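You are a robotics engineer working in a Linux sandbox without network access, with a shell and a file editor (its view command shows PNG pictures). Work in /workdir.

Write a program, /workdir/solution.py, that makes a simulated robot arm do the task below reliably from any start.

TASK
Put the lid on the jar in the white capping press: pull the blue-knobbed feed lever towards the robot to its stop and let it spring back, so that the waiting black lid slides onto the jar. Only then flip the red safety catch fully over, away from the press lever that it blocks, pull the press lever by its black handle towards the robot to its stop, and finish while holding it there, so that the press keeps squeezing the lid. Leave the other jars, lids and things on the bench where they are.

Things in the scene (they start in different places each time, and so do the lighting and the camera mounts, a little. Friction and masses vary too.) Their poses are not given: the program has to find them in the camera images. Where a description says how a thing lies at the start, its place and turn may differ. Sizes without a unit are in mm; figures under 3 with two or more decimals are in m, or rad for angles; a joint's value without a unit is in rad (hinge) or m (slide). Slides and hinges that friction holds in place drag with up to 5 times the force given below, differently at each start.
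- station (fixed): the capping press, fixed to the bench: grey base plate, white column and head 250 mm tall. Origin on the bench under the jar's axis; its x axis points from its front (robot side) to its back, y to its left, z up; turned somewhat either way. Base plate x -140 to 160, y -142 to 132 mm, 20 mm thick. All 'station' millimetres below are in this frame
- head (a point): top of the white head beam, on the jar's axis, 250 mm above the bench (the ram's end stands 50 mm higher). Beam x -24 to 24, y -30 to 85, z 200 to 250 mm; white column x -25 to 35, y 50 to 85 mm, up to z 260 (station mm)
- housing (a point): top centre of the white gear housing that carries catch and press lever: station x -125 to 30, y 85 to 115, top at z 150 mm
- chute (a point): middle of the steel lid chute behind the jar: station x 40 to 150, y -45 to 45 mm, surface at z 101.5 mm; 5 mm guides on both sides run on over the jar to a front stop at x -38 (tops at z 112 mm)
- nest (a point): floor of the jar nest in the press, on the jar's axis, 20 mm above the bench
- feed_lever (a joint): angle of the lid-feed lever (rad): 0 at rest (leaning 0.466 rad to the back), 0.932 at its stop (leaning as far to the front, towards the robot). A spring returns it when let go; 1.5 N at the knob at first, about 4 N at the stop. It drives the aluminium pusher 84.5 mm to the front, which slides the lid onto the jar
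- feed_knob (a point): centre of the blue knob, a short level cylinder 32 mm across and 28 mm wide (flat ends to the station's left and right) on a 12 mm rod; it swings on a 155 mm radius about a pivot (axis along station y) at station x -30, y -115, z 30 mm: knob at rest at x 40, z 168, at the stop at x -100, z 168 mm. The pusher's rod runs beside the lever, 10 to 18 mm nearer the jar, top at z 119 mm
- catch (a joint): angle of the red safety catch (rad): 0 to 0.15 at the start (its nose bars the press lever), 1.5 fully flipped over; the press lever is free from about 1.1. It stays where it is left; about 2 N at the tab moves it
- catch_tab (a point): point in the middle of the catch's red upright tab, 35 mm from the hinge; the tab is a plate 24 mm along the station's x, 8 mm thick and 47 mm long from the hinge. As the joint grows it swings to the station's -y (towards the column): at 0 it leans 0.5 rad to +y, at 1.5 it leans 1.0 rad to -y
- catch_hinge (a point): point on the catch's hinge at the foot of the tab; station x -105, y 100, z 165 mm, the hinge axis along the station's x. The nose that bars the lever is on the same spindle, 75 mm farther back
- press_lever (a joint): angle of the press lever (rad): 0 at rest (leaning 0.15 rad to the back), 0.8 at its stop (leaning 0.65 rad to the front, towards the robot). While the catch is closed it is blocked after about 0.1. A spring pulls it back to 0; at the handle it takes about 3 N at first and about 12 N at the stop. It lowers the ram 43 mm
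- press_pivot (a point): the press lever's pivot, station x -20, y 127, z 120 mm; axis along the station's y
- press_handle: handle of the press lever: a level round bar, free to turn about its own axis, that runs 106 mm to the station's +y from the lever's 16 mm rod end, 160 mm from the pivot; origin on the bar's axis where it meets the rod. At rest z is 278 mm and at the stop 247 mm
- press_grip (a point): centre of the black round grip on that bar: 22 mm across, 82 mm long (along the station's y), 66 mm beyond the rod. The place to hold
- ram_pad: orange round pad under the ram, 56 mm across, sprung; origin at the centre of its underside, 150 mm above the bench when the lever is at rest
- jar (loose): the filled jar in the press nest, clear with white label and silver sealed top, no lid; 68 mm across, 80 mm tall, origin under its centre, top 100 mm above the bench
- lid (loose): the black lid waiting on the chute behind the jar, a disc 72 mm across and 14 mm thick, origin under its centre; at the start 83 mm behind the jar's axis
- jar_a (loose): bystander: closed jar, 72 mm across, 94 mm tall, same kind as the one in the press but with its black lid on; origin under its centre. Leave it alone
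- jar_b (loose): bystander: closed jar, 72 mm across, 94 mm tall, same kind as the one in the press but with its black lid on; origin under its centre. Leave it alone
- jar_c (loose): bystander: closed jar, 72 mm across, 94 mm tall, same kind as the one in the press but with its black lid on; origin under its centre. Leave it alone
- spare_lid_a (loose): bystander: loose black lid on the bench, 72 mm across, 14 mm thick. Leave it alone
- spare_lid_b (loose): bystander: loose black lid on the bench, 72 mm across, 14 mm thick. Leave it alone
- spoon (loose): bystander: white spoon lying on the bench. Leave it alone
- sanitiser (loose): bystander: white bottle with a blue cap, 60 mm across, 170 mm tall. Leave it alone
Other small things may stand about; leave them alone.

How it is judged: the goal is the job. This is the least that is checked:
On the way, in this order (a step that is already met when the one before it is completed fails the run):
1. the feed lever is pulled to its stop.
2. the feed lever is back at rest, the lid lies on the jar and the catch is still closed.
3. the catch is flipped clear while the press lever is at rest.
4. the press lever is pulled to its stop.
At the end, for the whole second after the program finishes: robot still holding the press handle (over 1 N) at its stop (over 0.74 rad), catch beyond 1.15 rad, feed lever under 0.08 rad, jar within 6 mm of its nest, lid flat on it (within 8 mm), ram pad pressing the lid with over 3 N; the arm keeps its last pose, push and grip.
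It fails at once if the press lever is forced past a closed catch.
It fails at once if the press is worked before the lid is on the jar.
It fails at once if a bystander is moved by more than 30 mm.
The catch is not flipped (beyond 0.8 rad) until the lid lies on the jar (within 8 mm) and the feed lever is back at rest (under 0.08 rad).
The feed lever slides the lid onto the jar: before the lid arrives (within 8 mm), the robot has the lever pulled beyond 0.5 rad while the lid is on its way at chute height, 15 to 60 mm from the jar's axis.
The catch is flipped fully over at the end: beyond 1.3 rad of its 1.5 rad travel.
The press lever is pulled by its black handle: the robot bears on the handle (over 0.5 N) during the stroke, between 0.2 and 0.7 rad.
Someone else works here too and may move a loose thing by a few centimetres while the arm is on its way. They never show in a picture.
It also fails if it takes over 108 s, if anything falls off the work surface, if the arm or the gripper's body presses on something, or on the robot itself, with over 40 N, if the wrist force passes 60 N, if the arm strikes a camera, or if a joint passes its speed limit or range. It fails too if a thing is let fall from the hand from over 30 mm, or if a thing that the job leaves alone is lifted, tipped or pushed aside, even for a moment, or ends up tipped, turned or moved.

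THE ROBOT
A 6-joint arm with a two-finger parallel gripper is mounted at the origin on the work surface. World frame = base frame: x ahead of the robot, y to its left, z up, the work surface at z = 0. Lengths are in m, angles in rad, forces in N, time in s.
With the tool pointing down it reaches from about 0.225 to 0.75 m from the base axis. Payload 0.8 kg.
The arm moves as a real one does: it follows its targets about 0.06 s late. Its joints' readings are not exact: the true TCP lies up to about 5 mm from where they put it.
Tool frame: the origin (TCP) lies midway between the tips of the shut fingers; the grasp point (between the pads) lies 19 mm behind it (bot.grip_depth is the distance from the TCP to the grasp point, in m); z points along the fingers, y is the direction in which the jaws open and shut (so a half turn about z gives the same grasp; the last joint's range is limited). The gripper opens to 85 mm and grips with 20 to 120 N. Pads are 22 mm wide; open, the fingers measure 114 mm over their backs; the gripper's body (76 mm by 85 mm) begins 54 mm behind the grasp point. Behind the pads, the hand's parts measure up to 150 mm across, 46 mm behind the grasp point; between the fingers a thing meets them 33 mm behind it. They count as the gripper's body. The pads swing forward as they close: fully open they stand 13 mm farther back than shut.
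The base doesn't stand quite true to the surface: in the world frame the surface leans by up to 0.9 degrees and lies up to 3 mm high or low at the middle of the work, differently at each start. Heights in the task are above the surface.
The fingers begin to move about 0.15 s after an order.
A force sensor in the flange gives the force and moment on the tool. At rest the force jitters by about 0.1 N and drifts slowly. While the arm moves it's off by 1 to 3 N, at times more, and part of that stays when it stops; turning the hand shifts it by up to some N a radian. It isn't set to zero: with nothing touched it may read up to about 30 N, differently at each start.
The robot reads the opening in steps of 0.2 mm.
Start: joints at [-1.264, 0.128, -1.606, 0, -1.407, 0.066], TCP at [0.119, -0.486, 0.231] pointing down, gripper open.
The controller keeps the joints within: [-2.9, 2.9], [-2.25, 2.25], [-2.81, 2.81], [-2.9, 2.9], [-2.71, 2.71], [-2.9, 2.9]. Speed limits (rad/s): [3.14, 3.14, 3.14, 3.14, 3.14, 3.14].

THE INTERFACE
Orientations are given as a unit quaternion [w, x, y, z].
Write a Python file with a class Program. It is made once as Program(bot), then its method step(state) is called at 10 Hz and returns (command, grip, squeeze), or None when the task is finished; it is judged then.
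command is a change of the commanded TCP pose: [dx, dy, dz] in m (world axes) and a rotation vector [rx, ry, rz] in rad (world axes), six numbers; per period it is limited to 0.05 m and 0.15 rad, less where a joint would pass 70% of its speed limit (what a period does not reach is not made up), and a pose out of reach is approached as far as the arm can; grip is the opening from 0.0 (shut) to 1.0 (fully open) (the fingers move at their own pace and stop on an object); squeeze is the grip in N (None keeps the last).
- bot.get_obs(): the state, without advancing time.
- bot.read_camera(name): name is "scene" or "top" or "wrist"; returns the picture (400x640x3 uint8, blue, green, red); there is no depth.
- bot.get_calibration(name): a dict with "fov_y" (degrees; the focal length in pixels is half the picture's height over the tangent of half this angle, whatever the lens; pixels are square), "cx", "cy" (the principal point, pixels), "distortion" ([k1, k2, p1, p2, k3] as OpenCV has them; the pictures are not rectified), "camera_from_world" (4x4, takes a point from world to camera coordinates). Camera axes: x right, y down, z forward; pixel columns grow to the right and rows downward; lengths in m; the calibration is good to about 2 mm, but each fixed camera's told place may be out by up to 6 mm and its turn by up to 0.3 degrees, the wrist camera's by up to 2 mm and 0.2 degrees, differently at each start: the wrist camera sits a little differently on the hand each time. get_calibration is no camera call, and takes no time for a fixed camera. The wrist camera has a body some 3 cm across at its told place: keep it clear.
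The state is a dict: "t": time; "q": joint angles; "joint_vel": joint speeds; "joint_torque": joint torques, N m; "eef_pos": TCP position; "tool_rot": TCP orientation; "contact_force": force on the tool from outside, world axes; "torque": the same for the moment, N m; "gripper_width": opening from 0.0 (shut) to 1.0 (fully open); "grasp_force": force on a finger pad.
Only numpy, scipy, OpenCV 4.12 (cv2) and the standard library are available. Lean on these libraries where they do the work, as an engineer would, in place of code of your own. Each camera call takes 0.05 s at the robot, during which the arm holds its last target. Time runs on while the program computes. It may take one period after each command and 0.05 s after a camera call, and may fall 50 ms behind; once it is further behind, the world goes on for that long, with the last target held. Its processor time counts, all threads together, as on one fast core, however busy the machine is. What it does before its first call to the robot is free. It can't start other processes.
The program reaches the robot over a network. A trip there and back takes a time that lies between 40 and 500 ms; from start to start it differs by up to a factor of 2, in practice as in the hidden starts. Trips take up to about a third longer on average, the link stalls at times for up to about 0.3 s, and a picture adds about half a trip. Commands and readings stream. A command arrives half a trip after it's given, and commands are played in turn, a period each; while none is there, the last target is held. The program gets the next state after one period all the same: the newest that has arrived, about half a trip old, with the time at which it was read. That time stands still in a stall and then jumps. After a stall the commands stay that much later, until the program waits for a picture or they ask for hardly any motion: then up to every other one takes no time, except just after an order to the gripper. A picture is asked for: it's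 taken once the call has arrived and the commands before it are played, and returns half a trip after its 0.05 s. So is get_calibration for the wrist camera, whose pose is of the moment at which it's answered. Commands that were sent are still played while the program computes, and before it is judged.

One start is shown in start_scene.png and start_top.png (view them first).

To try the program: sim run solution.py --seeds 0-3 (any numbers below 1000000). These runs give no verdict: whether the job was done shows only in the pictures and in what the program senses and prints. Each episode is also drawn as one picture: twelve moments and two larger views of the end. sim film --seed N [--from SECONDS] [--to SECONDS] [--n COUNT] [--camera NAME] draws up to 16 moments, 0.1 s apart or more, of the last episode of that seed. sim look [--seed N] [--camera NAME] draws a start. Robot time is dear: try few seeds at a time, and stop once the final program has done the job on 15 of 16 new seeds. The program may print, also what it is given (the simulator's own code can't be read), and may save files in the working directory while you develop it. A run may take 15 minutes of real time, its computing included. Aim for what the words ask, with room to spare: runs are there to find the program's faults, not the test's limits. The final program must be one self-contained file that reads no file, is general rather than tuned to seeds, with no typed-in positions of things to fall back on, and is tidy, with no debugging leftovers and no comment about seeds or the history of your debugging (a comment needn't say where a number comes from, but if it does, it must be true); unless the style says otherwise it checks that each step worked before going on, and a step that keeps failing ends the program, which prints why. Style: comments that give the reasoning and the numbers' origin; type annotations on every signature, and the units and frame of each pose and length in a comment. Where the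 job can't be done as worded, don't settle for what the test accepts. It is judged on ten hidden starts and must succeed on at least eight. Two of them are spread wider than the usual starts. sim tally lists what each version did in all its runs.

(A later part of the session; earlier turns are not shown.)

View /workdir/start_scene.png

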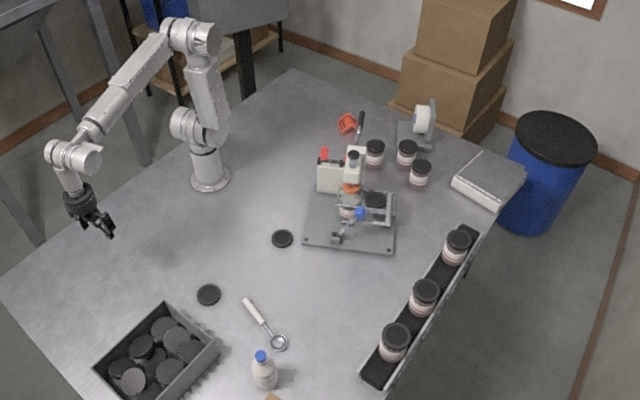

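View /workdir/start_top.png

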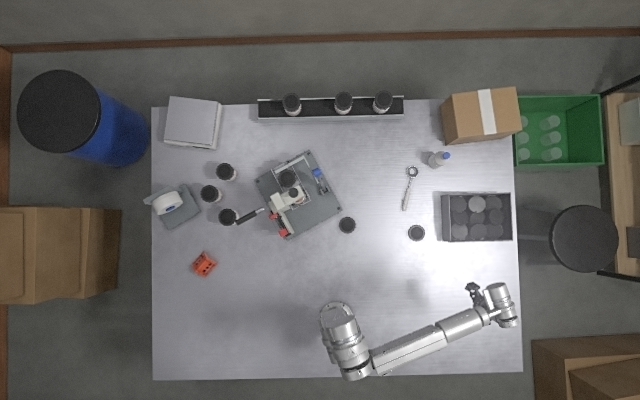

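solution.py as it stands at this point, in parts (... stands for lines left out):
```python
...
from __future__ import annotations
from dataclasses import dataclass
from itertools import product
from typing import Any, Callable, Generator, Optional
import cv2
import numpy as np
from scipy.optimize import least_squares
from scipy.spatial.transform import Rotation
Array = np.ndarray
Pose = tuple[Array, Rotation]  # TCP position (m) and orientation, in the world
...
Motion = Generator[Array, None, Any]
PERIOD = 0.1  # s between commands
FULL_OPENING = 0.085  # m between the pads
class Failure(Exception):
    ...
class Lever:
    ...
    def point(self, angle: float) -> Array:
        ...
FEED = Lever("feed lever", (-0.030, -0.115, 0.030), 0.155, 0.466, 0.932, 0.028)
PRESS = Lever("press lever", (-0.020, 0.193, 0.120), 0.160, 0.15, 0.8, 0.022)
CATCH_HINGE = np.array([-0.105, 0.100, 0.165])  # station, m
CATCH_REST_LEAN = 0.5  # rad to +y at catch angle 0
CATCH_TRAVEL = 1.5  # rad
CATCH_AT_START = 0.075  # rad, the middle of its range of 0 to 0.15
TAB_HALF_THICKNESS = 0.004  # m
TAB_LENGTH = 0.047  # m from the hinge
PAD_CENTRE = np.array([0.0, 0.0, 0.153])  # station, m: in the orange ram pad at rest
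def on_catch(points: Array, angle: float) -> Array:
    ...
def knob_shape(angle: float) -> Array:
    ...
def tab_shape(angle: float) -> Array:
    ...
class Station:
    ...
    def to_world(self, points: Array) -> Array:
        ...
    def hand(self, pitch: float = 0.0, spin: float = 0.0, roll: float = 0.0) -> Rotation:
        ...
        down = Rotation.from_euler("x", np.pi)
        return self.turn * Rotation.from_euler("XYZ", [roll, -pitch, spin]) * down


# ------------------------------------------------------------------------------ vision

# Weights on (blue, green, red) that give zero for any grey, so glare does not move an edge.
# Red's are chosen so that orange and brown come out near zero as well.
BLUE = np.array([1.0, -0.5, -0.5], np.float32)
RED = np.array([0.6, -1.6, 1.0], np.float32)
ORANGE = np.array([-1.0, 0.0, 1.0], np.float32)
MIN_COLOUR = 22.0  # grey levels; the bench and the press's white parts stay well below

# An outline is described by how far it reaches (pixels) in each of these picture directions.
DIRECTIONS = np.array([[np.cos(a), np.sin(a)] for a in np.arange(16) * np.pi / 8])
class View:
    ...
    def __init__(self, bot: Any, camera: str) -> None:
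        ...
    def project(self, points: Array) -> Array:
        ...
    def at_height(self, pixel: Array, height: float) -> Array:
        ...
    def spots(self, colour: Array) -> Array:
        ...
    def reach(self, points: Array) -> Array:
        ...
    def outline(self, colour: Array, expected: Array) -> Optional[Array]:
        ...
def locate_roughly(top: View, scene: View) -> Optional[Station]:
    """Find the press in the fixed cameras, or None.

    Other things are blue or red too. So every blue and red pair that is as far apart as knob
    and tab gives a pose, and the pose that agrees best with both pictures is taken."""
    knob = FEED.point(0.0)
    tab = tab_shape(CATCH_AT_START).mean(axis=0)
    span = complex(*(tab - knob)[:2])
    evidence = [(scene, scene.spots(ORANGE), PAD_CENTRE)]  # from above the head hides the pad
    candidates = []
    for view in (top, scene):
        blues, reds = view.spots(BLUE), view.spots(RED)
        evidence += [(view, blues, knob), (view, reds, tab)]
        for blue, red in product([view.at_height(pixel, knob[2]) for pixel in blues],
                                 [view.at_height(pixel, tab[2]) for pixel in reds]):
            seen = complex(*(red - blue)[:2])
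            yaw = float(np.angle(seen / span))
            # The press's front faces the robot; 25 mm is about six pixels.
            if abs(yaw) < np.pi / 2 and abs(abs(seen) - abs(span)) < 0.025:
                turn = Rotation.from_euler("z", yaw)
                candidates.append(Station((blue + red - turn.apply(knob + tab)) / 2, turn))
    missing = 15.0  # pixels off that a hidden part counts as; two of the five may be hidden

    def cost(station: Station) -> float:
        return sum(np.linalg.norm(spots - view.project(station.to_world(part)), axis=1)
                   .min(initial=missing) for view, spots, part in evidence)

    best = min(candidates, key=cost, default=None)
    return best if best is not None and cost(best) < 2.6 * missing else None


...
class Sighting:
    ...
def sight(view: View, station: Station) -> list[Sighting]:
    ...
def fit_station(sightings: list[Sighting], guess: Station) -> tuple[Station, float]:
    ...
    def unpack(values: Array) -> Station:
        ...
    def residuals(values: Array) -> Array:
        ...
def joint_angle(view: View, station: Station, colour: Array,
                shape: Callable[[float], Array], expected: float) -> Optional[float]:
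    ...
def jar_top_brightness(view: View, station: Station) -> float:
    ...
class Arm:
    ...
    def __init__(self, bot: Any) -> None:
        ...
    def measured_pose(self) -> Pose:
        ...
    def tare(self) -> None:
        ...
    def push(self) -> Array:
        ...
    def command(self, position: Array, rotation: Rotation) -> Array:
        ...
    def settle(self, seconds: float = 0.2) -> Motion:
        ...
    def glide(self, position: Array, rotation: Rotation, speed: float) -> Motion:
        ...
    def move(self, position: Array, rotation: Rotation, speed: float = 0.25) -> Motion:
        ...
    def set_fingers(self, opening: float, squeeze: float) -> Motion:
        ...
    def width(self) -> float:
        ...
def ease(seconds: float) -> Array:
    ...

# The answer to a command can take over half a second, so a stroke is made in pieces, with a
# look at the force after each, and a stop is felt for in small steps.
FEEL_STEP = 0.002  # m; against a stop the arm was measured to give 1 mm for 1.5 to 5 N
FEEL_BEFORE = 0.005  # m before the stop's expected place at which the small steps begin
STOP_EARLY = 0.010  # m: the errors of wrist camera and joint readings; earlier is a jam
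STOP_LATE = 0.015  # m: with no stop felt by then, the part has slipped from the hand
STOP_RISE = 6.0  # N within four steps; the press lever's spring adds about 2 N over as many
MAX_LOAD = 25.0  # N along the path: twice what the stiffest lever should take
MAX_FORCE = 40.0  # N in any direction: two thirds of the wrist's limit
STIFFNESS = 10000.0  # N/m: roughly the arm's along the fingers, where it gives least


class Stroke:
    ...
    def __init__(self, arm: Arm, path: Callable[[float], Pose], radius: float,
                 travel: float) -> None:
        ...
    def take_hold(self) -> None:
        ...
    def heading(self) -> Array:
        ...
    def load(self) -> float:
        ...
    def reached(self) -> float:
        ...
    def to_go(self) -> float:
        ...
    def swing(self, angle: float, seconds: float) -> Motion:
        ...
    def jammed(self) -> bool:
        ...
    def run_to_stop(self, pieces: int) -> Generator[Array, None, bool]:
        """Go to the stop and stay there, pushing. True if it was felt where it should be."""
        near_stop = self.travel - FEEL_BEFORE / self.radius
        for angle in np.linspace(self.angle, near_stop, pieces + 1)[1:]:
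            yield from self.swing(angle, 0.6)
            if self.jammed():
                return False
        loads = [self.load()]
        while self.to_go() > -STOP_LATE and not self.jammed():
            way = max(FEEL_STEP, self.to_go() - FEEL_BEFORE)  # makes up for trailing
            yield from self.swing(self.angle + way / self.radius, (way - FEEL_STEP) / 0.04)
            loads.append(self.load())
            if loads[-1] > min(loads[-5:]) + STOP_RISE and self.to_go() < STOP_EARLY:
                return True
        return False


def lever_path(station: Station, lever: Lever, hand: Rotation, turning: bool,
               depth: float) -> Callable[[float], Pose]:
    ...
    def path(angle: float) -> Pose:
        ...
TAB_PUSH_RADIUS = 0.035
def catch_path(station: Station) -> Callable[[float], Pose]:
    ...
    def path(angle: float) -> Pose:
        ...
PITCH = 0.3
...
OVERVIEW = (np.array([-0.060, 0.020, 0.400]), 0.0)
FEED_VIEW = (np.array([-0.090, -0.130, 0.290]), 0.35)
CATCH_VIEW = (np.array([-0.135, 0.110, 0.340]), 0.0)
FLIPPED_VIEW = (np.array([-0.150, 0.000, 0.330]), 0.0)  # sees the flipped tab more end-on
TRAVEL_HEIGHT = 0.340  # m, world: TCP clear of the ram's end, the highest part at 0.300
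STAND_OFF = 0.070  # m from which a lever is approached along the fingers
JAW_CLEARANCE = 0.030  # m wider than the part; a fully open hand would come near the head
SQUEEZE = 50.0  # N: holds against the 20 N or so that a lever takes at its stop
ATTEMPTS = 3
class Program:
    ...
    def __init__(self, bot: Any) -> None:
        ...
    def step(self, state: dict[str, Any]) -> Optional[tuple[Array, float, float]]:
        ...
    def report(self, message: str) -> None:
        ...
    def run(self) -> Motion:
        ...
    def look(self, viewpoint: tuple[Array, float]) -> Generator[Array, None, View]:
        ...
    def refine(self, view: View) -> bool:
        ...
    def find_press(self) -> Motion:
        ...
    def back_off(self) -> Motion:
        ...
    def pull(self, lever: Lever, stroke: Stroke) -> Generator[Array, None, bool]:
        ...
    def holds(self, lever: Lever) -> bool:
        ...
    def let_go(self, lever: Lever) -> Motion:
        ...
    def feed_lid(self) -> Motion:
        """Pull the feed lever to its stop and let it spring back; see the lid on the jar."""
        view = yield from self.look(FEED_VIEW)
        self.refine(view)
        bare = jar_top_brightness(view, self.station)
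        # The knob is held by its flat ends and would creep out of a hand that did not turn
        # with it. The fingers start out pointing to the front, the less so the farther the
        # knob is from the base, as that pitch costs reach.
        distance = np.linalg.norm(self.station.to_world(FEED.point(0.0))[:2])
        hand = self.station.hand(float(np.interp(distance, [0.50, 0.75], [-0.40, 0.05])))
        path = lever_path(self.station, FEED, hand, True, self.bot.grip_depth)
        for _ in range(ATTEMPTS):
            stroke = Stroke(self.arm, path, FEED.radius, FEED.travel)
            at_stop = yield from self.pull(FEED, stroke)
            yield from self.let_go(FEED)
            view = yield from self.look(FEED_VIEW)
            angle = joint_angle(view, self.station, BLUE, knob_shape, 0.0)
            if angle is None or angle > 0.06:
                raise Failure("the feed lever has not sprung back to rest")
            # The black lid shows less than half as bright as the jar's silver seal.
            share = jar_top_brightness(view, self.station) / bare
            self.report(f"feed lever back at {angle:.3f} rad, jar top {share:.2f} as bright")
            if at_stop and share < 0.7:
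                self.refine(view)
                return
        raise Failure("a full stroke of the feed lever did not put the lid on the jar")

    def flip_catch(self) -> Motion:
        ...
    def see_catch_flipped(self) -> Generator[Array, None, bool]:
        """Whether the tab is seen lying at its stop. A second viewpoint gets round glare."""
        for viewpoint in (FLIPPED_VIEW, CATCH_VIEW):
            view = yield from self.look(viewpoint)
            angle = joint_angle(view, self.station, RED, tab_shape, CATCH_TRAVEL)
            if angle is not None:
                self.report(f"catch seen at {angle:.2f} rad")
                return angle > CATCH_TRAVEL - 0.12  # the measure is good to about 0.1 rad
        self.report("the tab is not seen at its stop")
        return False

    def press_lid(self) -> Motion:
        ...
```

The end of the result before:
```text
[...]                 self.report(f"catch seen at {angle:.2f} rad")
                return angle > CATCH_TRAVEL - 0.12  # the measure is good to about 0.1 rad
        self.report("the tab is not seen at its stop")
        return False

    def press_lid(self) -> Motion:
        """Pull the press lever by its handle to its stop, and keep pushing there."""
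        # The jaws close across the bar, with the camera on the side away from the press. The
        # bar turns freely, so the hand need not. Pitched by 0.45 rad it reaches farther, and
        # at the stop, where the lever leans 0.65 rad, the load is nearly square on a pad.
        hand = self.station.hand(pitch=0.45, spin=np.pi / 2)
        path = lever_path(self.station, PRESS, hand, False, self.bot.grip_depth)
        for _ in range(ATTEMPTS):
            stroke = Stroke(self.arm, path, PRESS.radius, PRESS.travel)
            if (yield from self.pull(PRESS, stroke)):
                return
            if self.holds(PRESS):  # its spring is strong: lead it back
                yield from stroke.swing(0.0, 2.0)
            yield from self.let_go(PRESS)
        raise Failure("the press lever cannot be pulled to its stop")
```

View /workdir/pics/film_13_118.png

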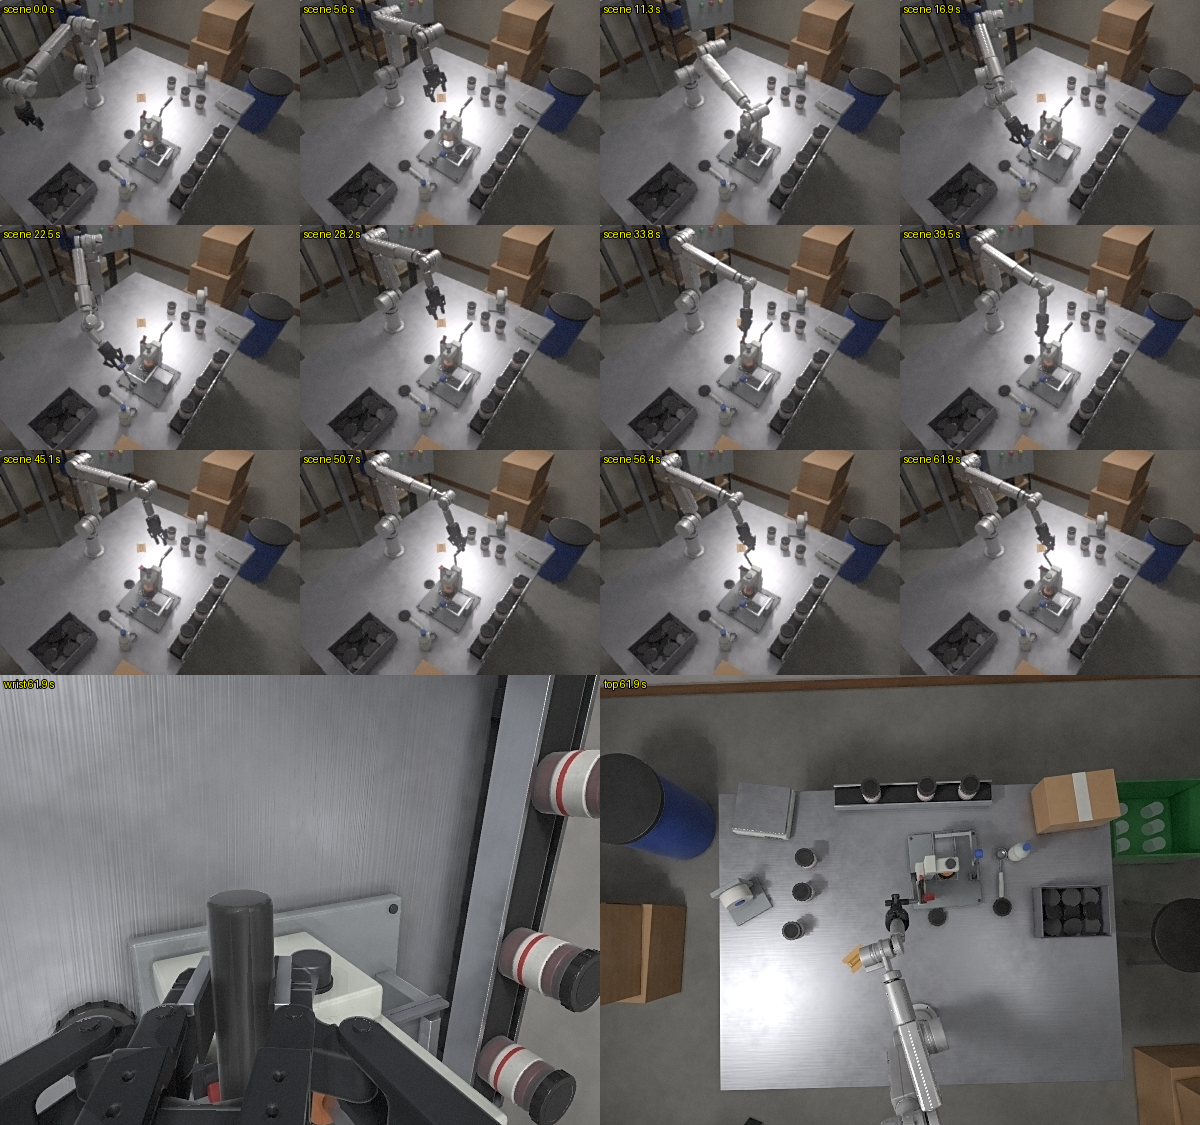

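```bash
cd /workdir; python3 - <<'E'
s=open('solution.py').read()
def rep(a,b):
    global s
    assert s.count(a)==1,a
    s=s.replace(a,b)
rep('''        while self.to_go() > -STOP_LATE and not self.jammed():
''','''        for _ in range(MAX_FEEL_STEPS):
''')
rep('''< STOP_EARLY:
                return True
''','''< STOP_EARLY:
                return True
            if self.to_go() < -STOP_LATE or self.jammed():
                break
''')
rep('''STOP_RISE =''','''MAX_FEEL_STEPS = 20  # twice the way from FEEL_BEFORE to STOP_LATE, as the arm gives
STOP_RISE =''')
rep('''            angle = joint_angle(view, self.station, BLUE, knob_shape, 0.0)
            if angle is None or angle > 0.06:
''','''            angle = joint_angle(view, self.station, BLUE, knob_shape, 0.0)
            if angle is None:  # a second viewpoint gets round glare
                above = yield from self.look(OVERVIEW)
                angle = joint_angle(above, self.station, BLUE, knob_shape, 0.0)
            if angle is None or angle > 0.06:  # rad; at rest means under 0.08
''')
rep("# Red's are chosen so that orange and brown come out near zero as well.","# Red's are chosen so that yellowish orange and brown come out near zero as well.")
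rep("    missing = 15.0  # pixels off that a hidden part counts as; two of the five may be hidden\n","    missing = 15.0  # pixels off that a hidden part counts as; up to two of the five may be\n")
open('solution.py','w').write(s)
E
sim run solution.py --seeds 200-203
```

```text
seed 200: ran (60.78 s)
  peaks (forces smoothed over 0.04 s; joint_speed as a share of its limit): {'wrist_N': 19.87, 'joint_speed': 0.44}
  printed:
      5.0 s  press at [0.611 0.029 0.   ] m, turned 0.097 rad (2 outlines, misfit 0.3 px)
      7.4 s  press at [0.611 0.027 0.001] m, turned 0.096 rad (4 outlines, misfit 0.4 px)
     22.0 s  feed lever at its stop: 0.961 rad, 9.0 N
     25.1 s  feed lever back at 0.003 rad, jar top 0.39 as bright
     25.1 s  press at [0.611 0.027 0.001] m, turned 0.096 rad (6 outlines, misfit 0.4 px)
     27.8 s  press at [0.611 0.027 0.001] m, turned 0.096 rad (8 outlines, misfit 0.4 px)
     39.5 s  catch at its stop: 1.59 rad, 12.8 N
     41.3 s  catch seen at 1.57 rad
     59.2 s  press lever at its stop: 0.808 rad, 20.0 N
     59.2 s  done: holding the press lever at its stop
seed 201: ran (58.83 s, 0.12 s of it while the program computed)
  peaks (forces smoothed over 0.04 s; joint_speed as a share of its limit): {'wrist_N': 17.36, 'joint_speed': 0.49}
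  printed:
      4.8 s  press at [ 0.533  0.027 -0.005] m, turned -0.130 rad (2 outlines, misfit 0.2 px)
      7.4 s  press at [ 0.533  0.027 -0.003] m, turned -0.133 rad (4 outlines, misfit 0.5 px)
     22.1 s  feed lever at its stop: 0.971 rad, 11.6 N
     25.0 s  feed lever back at 0.009 rad, jar top 0.25 as bright
     25.0 s  press at [ 0.532  0.027 -0.004] m, turned -0.134 rad (6 outlines, misfit 0.5 px)
     27.6 s  press at [ 0.532  0.027 -0.003] m, turned -0.134 rad (8 outlines, misfit 0.6 px)
     38.5 s  catch at its stop: 1.57 rad, 12.4 N
     40.4 s  catch seen at 1.64 rad
     57.2 s  press lever at its stop: 0.805 rad, 16.6 N
     57.2 s  done: holding the press lever at its stop
seed 202: ran (54.09 s, 0.07 s of it while the program computed)
  peaks (forces smoothed over 0.04 s; joint_speed as a share of its limit): {'wrist_N': 19.69, 'joint_speed': 0.46}
  printed:
      4.8 s  press at [ 0.512  0.088 -0.006] m, turned 0.004 rad (2 outlines, misfit 0.1 px)
      6.8 s  press at [ 0.511  0.089 -0.003] m, turned -0.003 rad (4 outlines, misfit 0.7 px)
     19.8 s  feed lever at its stop: 0.958 rad, 8.3 N
     22.5 s  feed lever back at 0.007 rad, jar top 0.28 as bright
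     22.5 s  press at [ 0.511  0.089 -0.003] m, turned -0.005 rad (6 outlines, misfit 0.8 px)
     25.0 s  press at [ 0.51   0.089 -0.003] m, turned -0.004 rad (8 outlines, misfit 0.7 px)
     35.8 s  catch at its stop: 1.61 rad, 16.6 N
     37.5 s  catch seen at 1.64 rad
     52.5 s  press lever at its stop: 0.804 rad, 17.8 N
     52.5 s  done: holding the press lever at its stop
seed 203: ran (54.63 s, 0.12 s of it while the program computed)
  peaks (forces smoothed over 0.04 s; joint_speed as a share of its limit): {'wrist_N': 20.2, 'joint_speed': 0.45}
  printed:
      4.8 s  press at [ 0.537  0.076 -0.003] m, turned 0.057 rad (2 outlines, misfit 0.2 px)
      6.9 s  press at [ 0.536  0.074 -0.001] m, turned 0.054 rad (4 outlines, misfit 0.6 px)
     19.9 s  feed lever at its stop: 0.957 rad, 13.4 N
     22.7 s  feed lever back at 0.005 rad, jar top 0.39 as bright
     22.7 s  press at [ 0.536  0.074 -0.001] m, turned 0.052 rad (6 outlines, misfit 0.5 px)
     25.3 s  press at [ 0.536  0.074 -0.001] m, turned 0.054 rad (8 outlines, misfit 0.6 px)
     35.2 s  catch at its stop: 1.54 rad, 12.3 N
     37.0 s  catch seen at 1.66 rad
     53.1 s  press lever at its stop: 0.805 rad, 19.1 N
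     53.1 s  done: holding the press lever at its stop
seed 200 drawn, picture: /workdir/pics/film_17_200.png
seed 201 drawn, picture: /workdir/pics/film_17_201.png
seed 202 drawn, picture: /workdir/pics/film_17_202.png
seed 203 drawn, picture: /workdir/pics/film_17_203.png
4 run
```

```bash
cd /workdir; sim run solution.py --seeds 204-209 | grep -v 'press at \[.*\(2\|4\|6\) outl'
```

View /workdir/pics/film_17_202.png

```text
seed 204: ran (53.86 s)
  peaks (forces smoothed over 0.04 s; joint_speed as a share of its limit): {'wrist_N': 18.47, 'joint_speed': 0.47}
  printed:
     20.1 s  feed lever at its stop: 0.967 rad, 12.7 N
     22.9 s  feed lever back at 0.005 rad, jar top 0.16 as bright
     25.1 s  press at [0.56  0.075 0.002] m, turned 0.010 rad (8 outlines, misfit 0.8 px)
     35.5 s  catch at its stop: 1.64 rad, 16.0 N
     37.3 s  catch seen at 1.66 rad
     52.3 s  press lever at its stop: 0.806 rad, 17.6 N
     52.3 s  done: holding the press lever at its stop
seed 205: ran (55.04 s, 0.16 s of it while the program computed)
  peaks (forces smoothed over 0.04 s; joint_speed as a share of its limit): {'wrist_N': 19.76, 'joint_speed': 0.43}
  printed:
     20.6 s  feed lever at its stop: 0.972 rad, 8.1 N
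     23.5 s  feed lever back at 0.003 rad, jar top 0.29 as bright
     25.9 s  press at [0.54  0.032 0.   ] m, turned -0.012 rad (8 outlines, misfit 0.6 px)
     36.3 s  catch at its stop: 1.63 rad, 16.8 N
     38.2 s  catch seen at 1.59 rad
     53.5 s  press lever at its stop: 0.806 rad, 17.3 N
     53.5 s  done: holding the press lever at its stop
seed 206: ran (50.98 s)
  peaks (forces smoothed over 0.04 s; joint_speed as a share of its limit): {'wrist_N': 18.23, 'joint_speed': 0.45}
  printed:
     18.6 s  feed lever at its stop: 0.966 rad, 10.0 N
     21.4 s  feed lever back at 0.003 rad, jar top 0.39 as bright
     23.5 s  press at [ 0.608  0.036 -0.003] m, turned 0.040 rad (8 outlines, misfit 0.4 px)
     33.1 s  catch at its stop: 1.57 rad, 12.4 N
     34.8 s  catch seen at 1.58 rad
     49.4 s  press lever at its stop: 0.807 rad, 18.3 N
     49.4 s  done: holding the press lever at its stop
seed 207: ran (62.37 s)
  peaks (forces smoothed over 0.04 s; joint_speed as a share of its limit): {'wrist_N': 19.09, 'joint_speed': 0.5}
  printed:
     22.7 s  feed lever at its stop: 0.966 rad, 5.0 N
     25.6 s  feed lever back at 0.003 rad, jar top 0.18 as bright
     28.3 s  press at [0.511 0.016 0.004] m, turned -0.125 rad (8 outlines, misfit 0.6 px)
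     41.6 s  catch at its stop: 1.66 rad, 14.2 N
     43.4 s  catch seen at 1.63 rad
     60.7 s  press lever at its stop: 0.804 rad, 18.5 N
     60.7 s  done: holding the press lever at its stop
seed 208: ran (55.59 s)
  peaks (forces smoothed over 0.04 s; joint_speed as a share of its limit): {'wrist_N': 20.85, 'joint_speed': 0.48}
  printed:
     20.4 s  feed lever at its stop: 0.968 rad, 9.1 N
     23.2 s  feed lever back at 0.005 rad, jar top 0.46 as bright
     25.4 s  press at [ 0.532 -0.02   0.001] m, turned -0.088 rad (8 outlines, misfit 0.5 px)
     36.6 s  catch at its stop: 1.59 rad, 18.2 N
     38.5 s  catch seen at 1.58 rad
     54.0 s  press lever at its stop: 0.803 rad, 18.7 N
     54.0 s  done: holding the press lever at its stop
seed 209: ran (49.53 s, 0.05 s of it while the program computed)
  peaks (forces smoothed over 0.04 s; joint_speed as a share of its limit): {'wrist_N': 16.58, 'joint_speed': 0.56}
  printed:
     18.7 s  feed lever at its stop: 0.957 rad, 7.9 N
     21.2 s  feed lever back at 0.007 rad, jar top 0.19 as bright
     23.2 s  press at [0.485 0.042 0.002] m, turned -0.148 rad (8 outlines, misfit 0.8 px)
     32.7 s  catch at its stop: 1.59 rad, 10.5 N
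     34.4 s  catch seen at 1.59 rad
     48.0 s  press lever at its stop: 0.801 rad, 17.3 N
     48.0 s  done: holding the press lever at its stop
seed 204 drawn, picture: /workdir/pics/film_23_204.png
seed 205 drawn, picture: /workdir/pics/film_23_205.png
seed 206 drawn, picture: /workdir/pics/film_23_206.png
seed 207 drawn, picture: /workdir/pics/film_23_207.png
seed 208 drawn, picture: /workdir/pics/film_23_208.png
seed 209 drawn, picture: /workdir/pics/film_23_209.png
6 run
```

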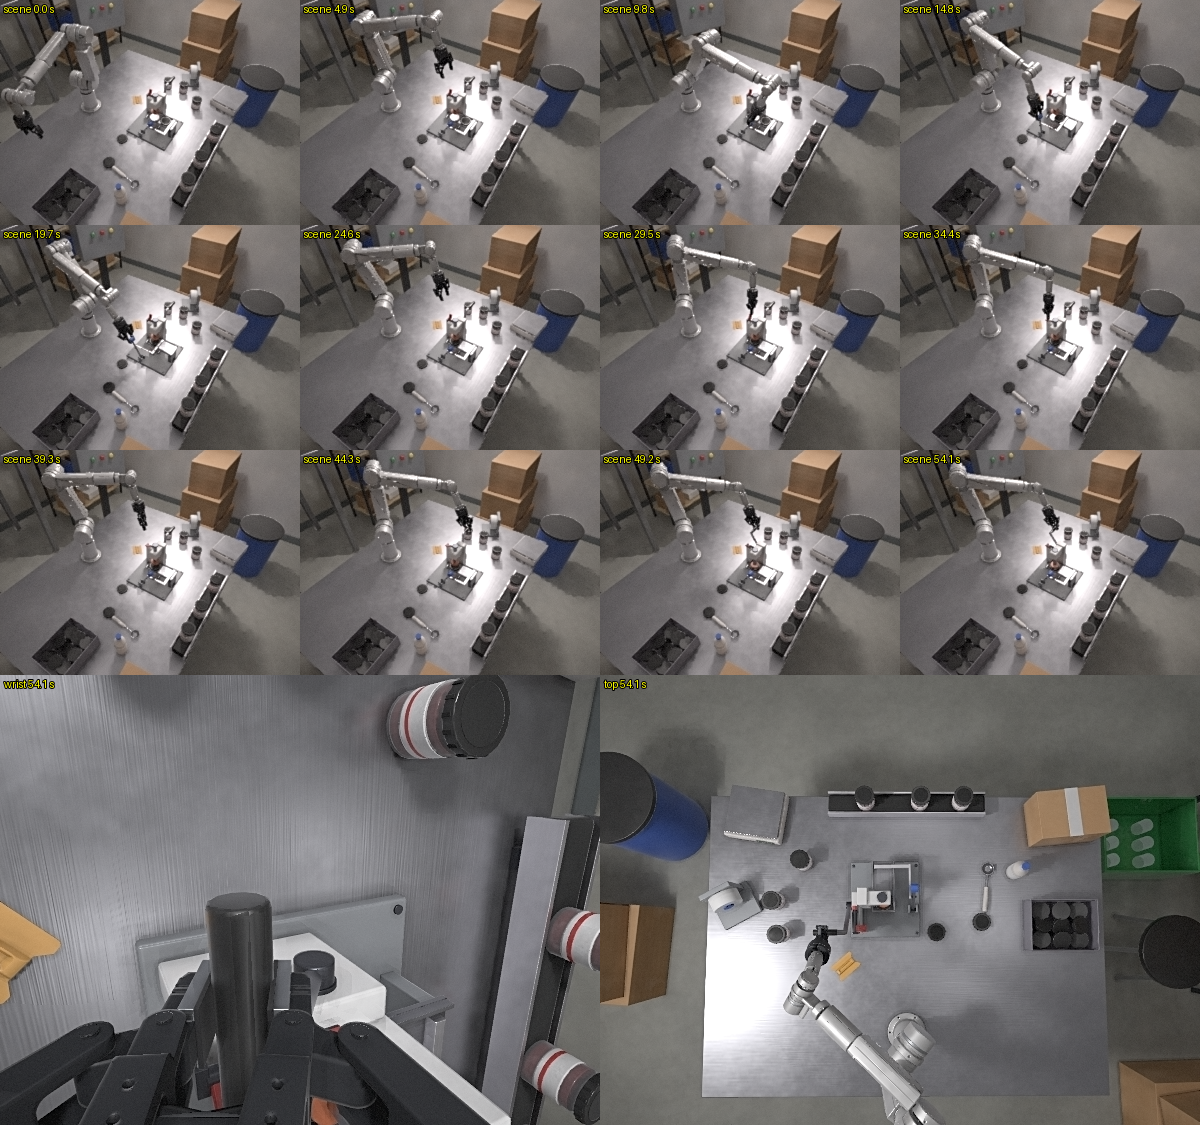

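```bash
cd /workdir; for s in 123 121 103 100 115 119; do sim run solution.py --seeds $s | grep -v 'press at \[.*\(2\|4\|6\) outl'; done; sim tally
```

```text
seed 123: ran (59.24 s)
  peaks (forces smoothed over 0.04 s; joint_speed as a share of its limit): {'wrist_N': 18.91, 'joint_speed': 0.57}
  printed:
     21.8 s  feed lever at its stop: 0.959 rad, 11.1 N
     25.0 s  feed lever back at 0.008 rad, jar top 0.17 as bright
     27.6 s  press at [ 0.585 -0.086 -0.   ] m, turned -0.444 rad (8 outlines, misfit 0.7 px)
     39.1 s  catch at its stop: 1.56 rad, 12.1 N
     41.0 s  catch seen at 1.53 rad
     57.6 s  press lever at its stop: 0.802 rad, 18.9 N
     57.6 s  done: holding the press lever at its stop
seed 123 drawn, picture: /workdir/pics/film_24_123.png
1 run
seed 121: ran (51.21 s)
  peaks (forces smoothed over 0.04 s; joint_speed as a share of its limit): {'wrist_N': 18.33, 'joint_speed': 0.61}
  printed:
     19.3 s  feed lever at its stop: 0.951 rad, 12.4 N
     22.0 s  feed lever back at 0.008 rad, jar top 0.18 as bright
     24.0 s  press at [ 0.565  0.028 -0.002] m, turned -0.491 rad (8 outlines, misfit 0.6 px)
     33.5 s  catch at its stop: 1.50 rad, 13.8 N
     35.3 s  catch seen at 1.47 rad
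     49.7 s  press lever at its stop: 0.802 rad, 18.4 N
     49.7 s  done: holding the press lever at its stop
seed 121 drawn, picture: /workdir/pics/film_25_121.png
1 run
seed 103: ran (49.68 s, 0.07 s of it while the program computed)
  peaks (forces smoothed over 0.04 s; joint_speed as a share of its limit): {'wrist_N': 19.78, 'joint_speed': 0.45}
  printed:
     17.9 s  feed lever at its stop: 0.949 rad, 9.3 N
     20.6 s  feed lever back at -0.002 rad, jar top 0.50 as bright
     22.7 s  press at [ 0.554  0.041 -0.004] m, turned 0.441 rad (8 outlines, misfit 0.7 px)
     31.8 s  catch at its stop: 1.59 rad, 17.7 N
     33.5 s  catch seen at 1.56 rad
     48.2 s  press lever at its stop: 0.805 rad, 17.8 N
     48.2 s  done: holding the press lever at its stop
seed 103 drawn, picture: /workdir/pics/film_26_103.png
1 run
seed 100: ran (54.5 s)
  peaks (forces smoothed over 0.04 s; joint_speed as a share of its limit): {'wrist_N': 18.53, 'joint_speed': 0.47}
  printed:
     19.9 s  feed lever at its stop: 0.944 rad, 7.5 N
     22.8 s  feed lever back at 0.002 rad, jar top 0.43 as bright
     25.1 s  press at [ 0.581  0.166 -0.002] m, turned 0.158 rad (8 outlines, misfit 0.5 px)
     35.4 s  catch at its stop: 1.60 rad, 9.9 N
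     37.2 s  catch seen at 1.61 rad
     52.9 s  press lever at its stop: 0.803 rad, 18.1 N
     52.9 s  done: holding the press lever at its stop
seed 100 drawn, picture: /workdir/pics/film_27_100.png
1 run
seed 115: ran (50.42 s, 0.06 s of it while the program computed)
  peaks (forces smoothed over 0.04 s; joint_speed as a share of its limit): {'wrist_N': 17.63, 'joint_speed': 0.42}
  printed:
     18.4 s  feed lever at its stop: 0.958 rad, 4.8 N
     21.4 s  feed lever back at -0.002 rad, jar top 0.26 as bright
     23.5 s  press at [ 0.604  0.033 -0.003] m, turned 0.100 rad (8 outlines, misfit 0.6 px)
     33.3 s  catch at its stop: 1.60 rad, 15.5 N
     35.0 s  catch seen at 1.61 rad
     48.9 s  press lever at its stop: 0.804 rad, 17.6 N
     48.9 s  done: holding the press lever at its stop
seed 115 drawn, picture: /workdir/pics/film_28_115.png
1 run
seed 119: ran (59.56 s)
  peaks (forces smoothed over 0.04 s; joint_speed as a share of its limit): {'wrist_N': 18.97, 'joint_speed': 0.57}
  printed:
     22.1 s  feed lever at its stop: 0.951 rad, 12.8 N
     25.0 s  feed lever back at 0.001 rad, jar top 0.21 as bright
     27.6 s  press at [ 0.504  0.039 -0.003] m, turned -0.418 rad (8 outlines, misfit 0.5 px)
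     39.0 s  catch at its stop: 1.52 rad, 13.5 N
     40.9 s  catch seen at 1.54 rad
     57.9 s  press lever at its stop: 0.801 rad, 18.7 N
     57.9 s  done: holding the press lever at its stop
seed 119 drawn, picture: /workdir/pics/film_29_119.png
1 run
version 1, probe0.py: 4 runs, on seeds 0-3; peak wrist force 0 N, highest fall 0 mm, largest shift of a thing to be left alone 0 mm
version 2, probe1.py: 2 runs, on seeds 0-1; peak wrist force 2 N, highest fall 0 mm, largest shift of a thing to be left alone 0 mm
version 3, dev.py: 1 runs, on seeds 2; peak wrist force 21 N, highest fall 0 mm, largest shift of a thing to be left alone 0 mm
version 4, dev.py: 2 runs, on seeds 4-5; peak wrist force 17 N, highest fall 0 mm, largest shift of a thing to be left alone 0 mm
version 5, dev.py: 2 runs, on seeds 4-5; peak wrist force 20 N, highest fall 0 mm, largest shift of a thing to be left alone 0 mm
version 6, dev.py: 2 runs, on seeds 5,118; peak wrist force 21 N, highest fall 0 mm, largest shift of a thing to be left alone 0 mm
version 7, solution.py as it stands: 16 runs, on seeds 100,103,115,119,121,123,200-209; peak wrist force 21 N, highest fall 0 mm, largest shift of a thing to be left alone 0 mm
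```

```bash
cd /workdir; python3 - <<'E'
import cv2,glob,numpy as np
I=[]
for s in [*range(200,210),123,121,103,100,115,119]:
    im=cv2.imread(glob.glob(f'pics/film_*_{s}.png')[0])
    t=cv2.resize(im[675+110:675+290,600+170:600+410],(480,360),interpolation=cv2.INTER_CUBIC);cv2.putText(t,str(s),(5,25),0,.8,(0,255,255),2);I.append(t)
cv2.imwrite('m.png',np.vstack([np.hstack(I[i:i+4]) for i in range(0,16,4)]))
E
p=$(sim film --seed 103 --from 17.5 --to 49.5 --n 12 --camera wrist | awk '{print $NF}'); cp $p p0.png
```

View /workdir/m.png

View /workdir/p0.png

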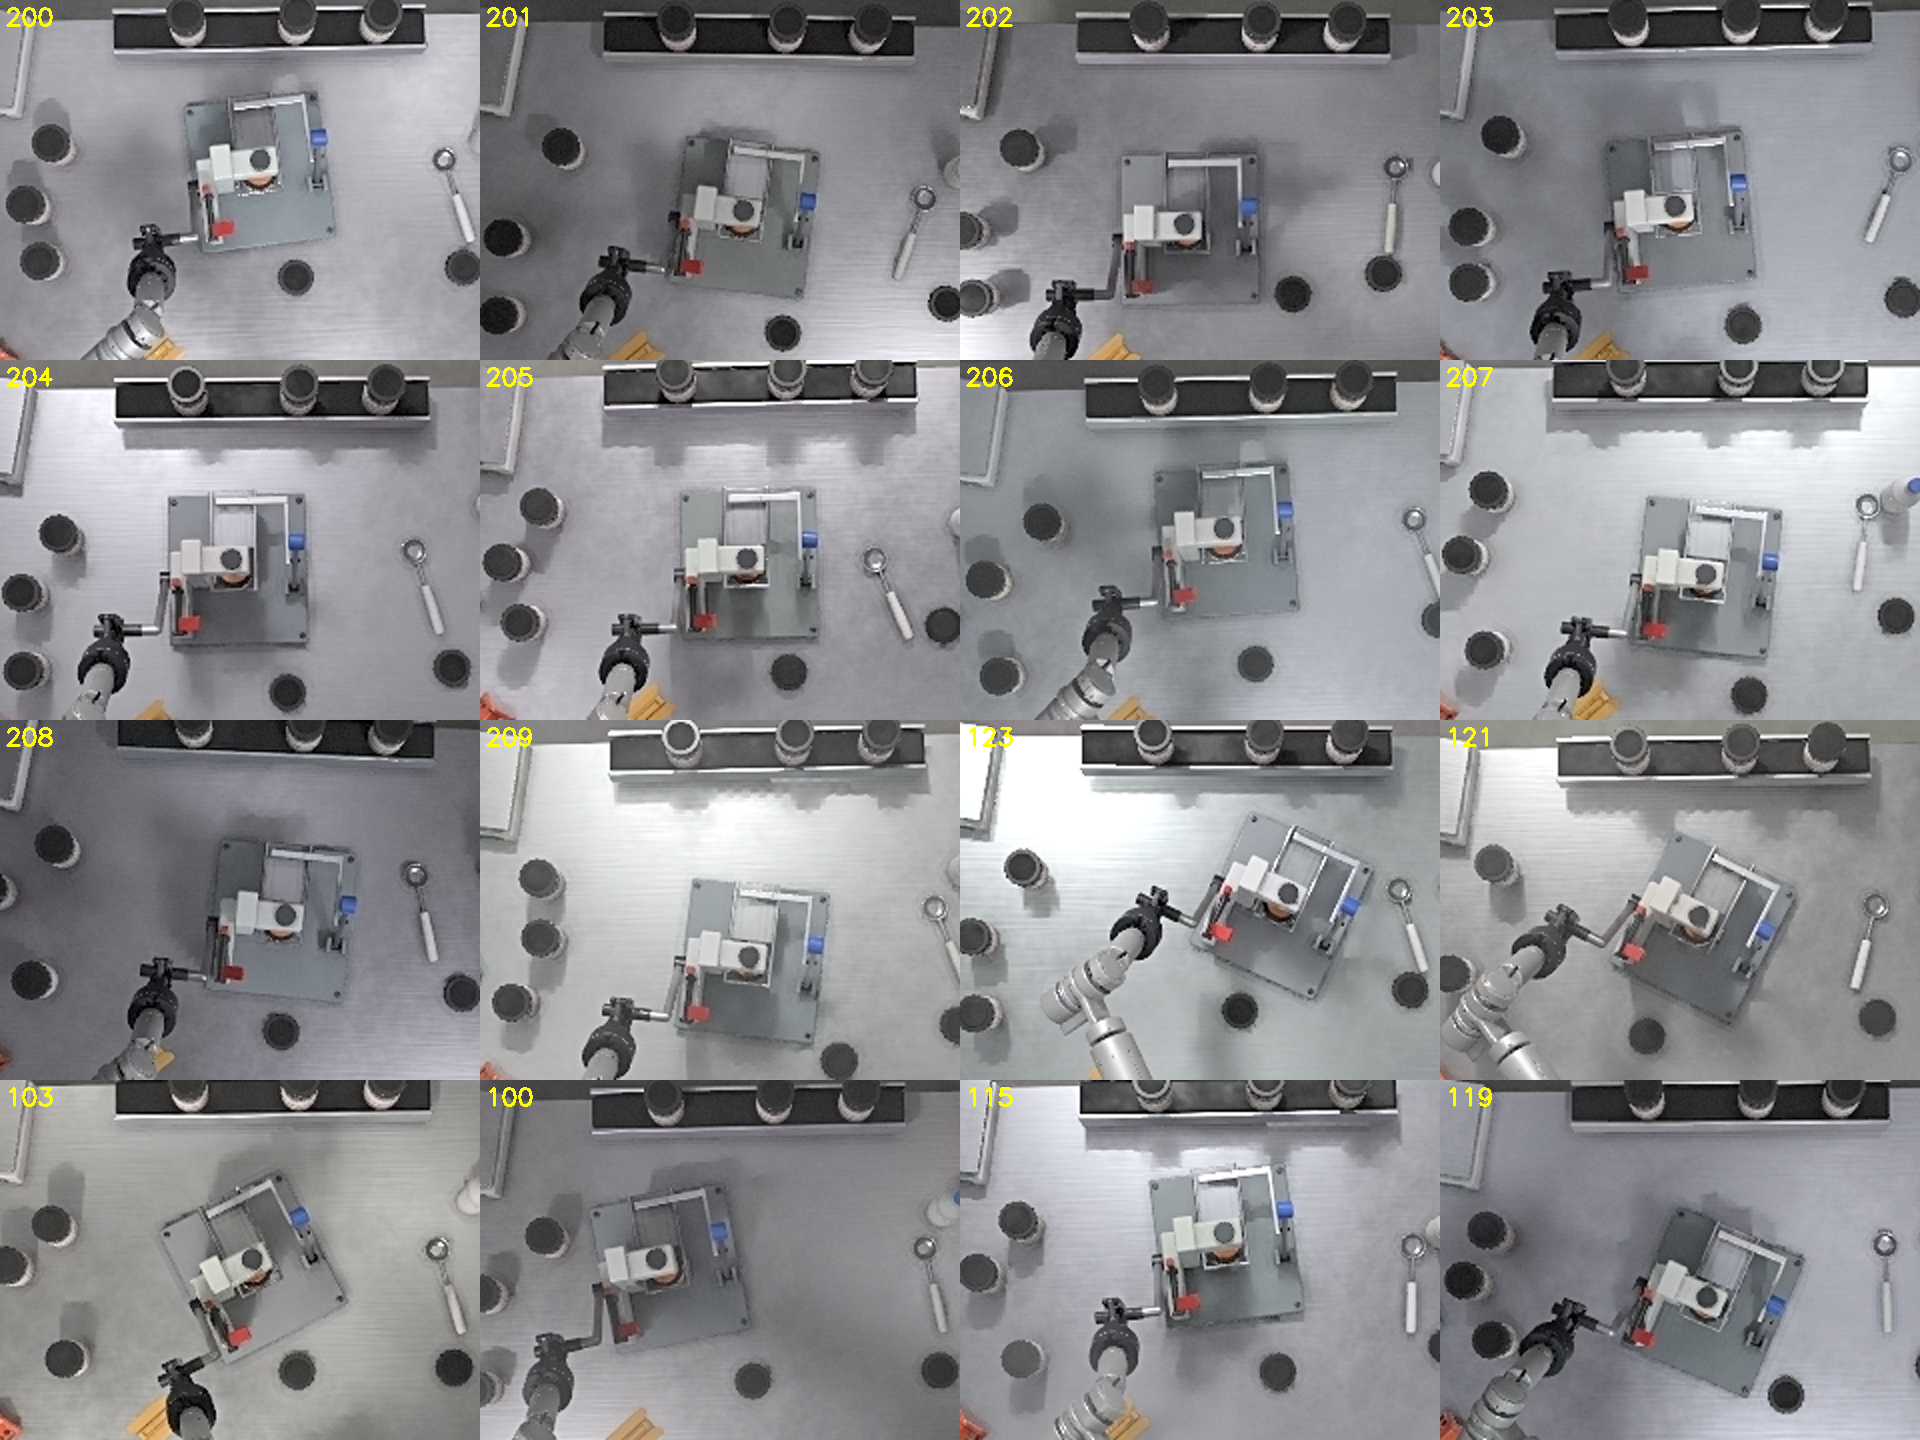

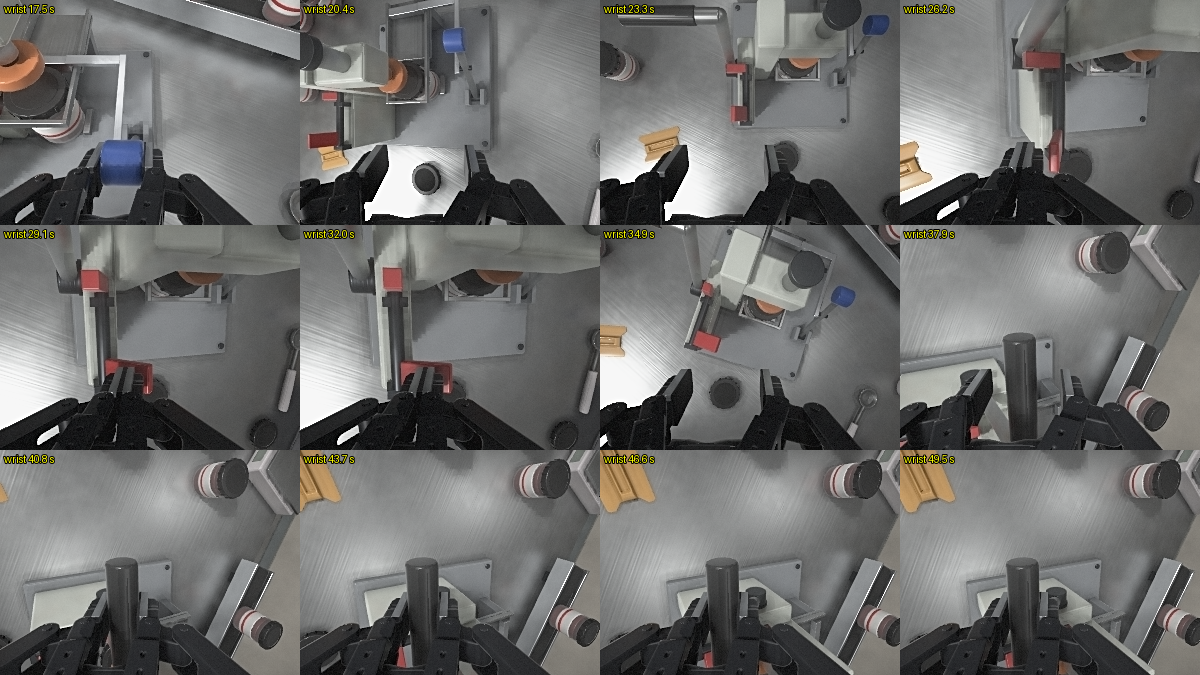

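```bash
cd /workdir; python3 - <<'E'
import ast
o=s=open('solution.py').read()
for a,b in [("shows less than half as bright as the jar's silver seal.","shows at most about half as bright as the jar's silver seal."),
("# the measure is good to about 0.1 rad","# rad; a coarse check on the felt stop")]:
    assert s.count(a)==1; s=s.replace(a,b)
assert ast.dump(ast.parse(s))==ast.dump(ast.parse(o)); open('solution.py','w').write(s); print('code identical')
E
grep -n -i 'seed\|dbg\|open(' solution.py; rm -rf d __pycache__ a.py k.py t.py f.py g.py l.py o2.py off.py kin.py reach.py show.py coarse.py probe?.py dev.py wrap.txt looks.txt m*.png p0.png z.png; ls
```

```text
code identical
pics
solution.py
start_scene.png
start_top.png
```

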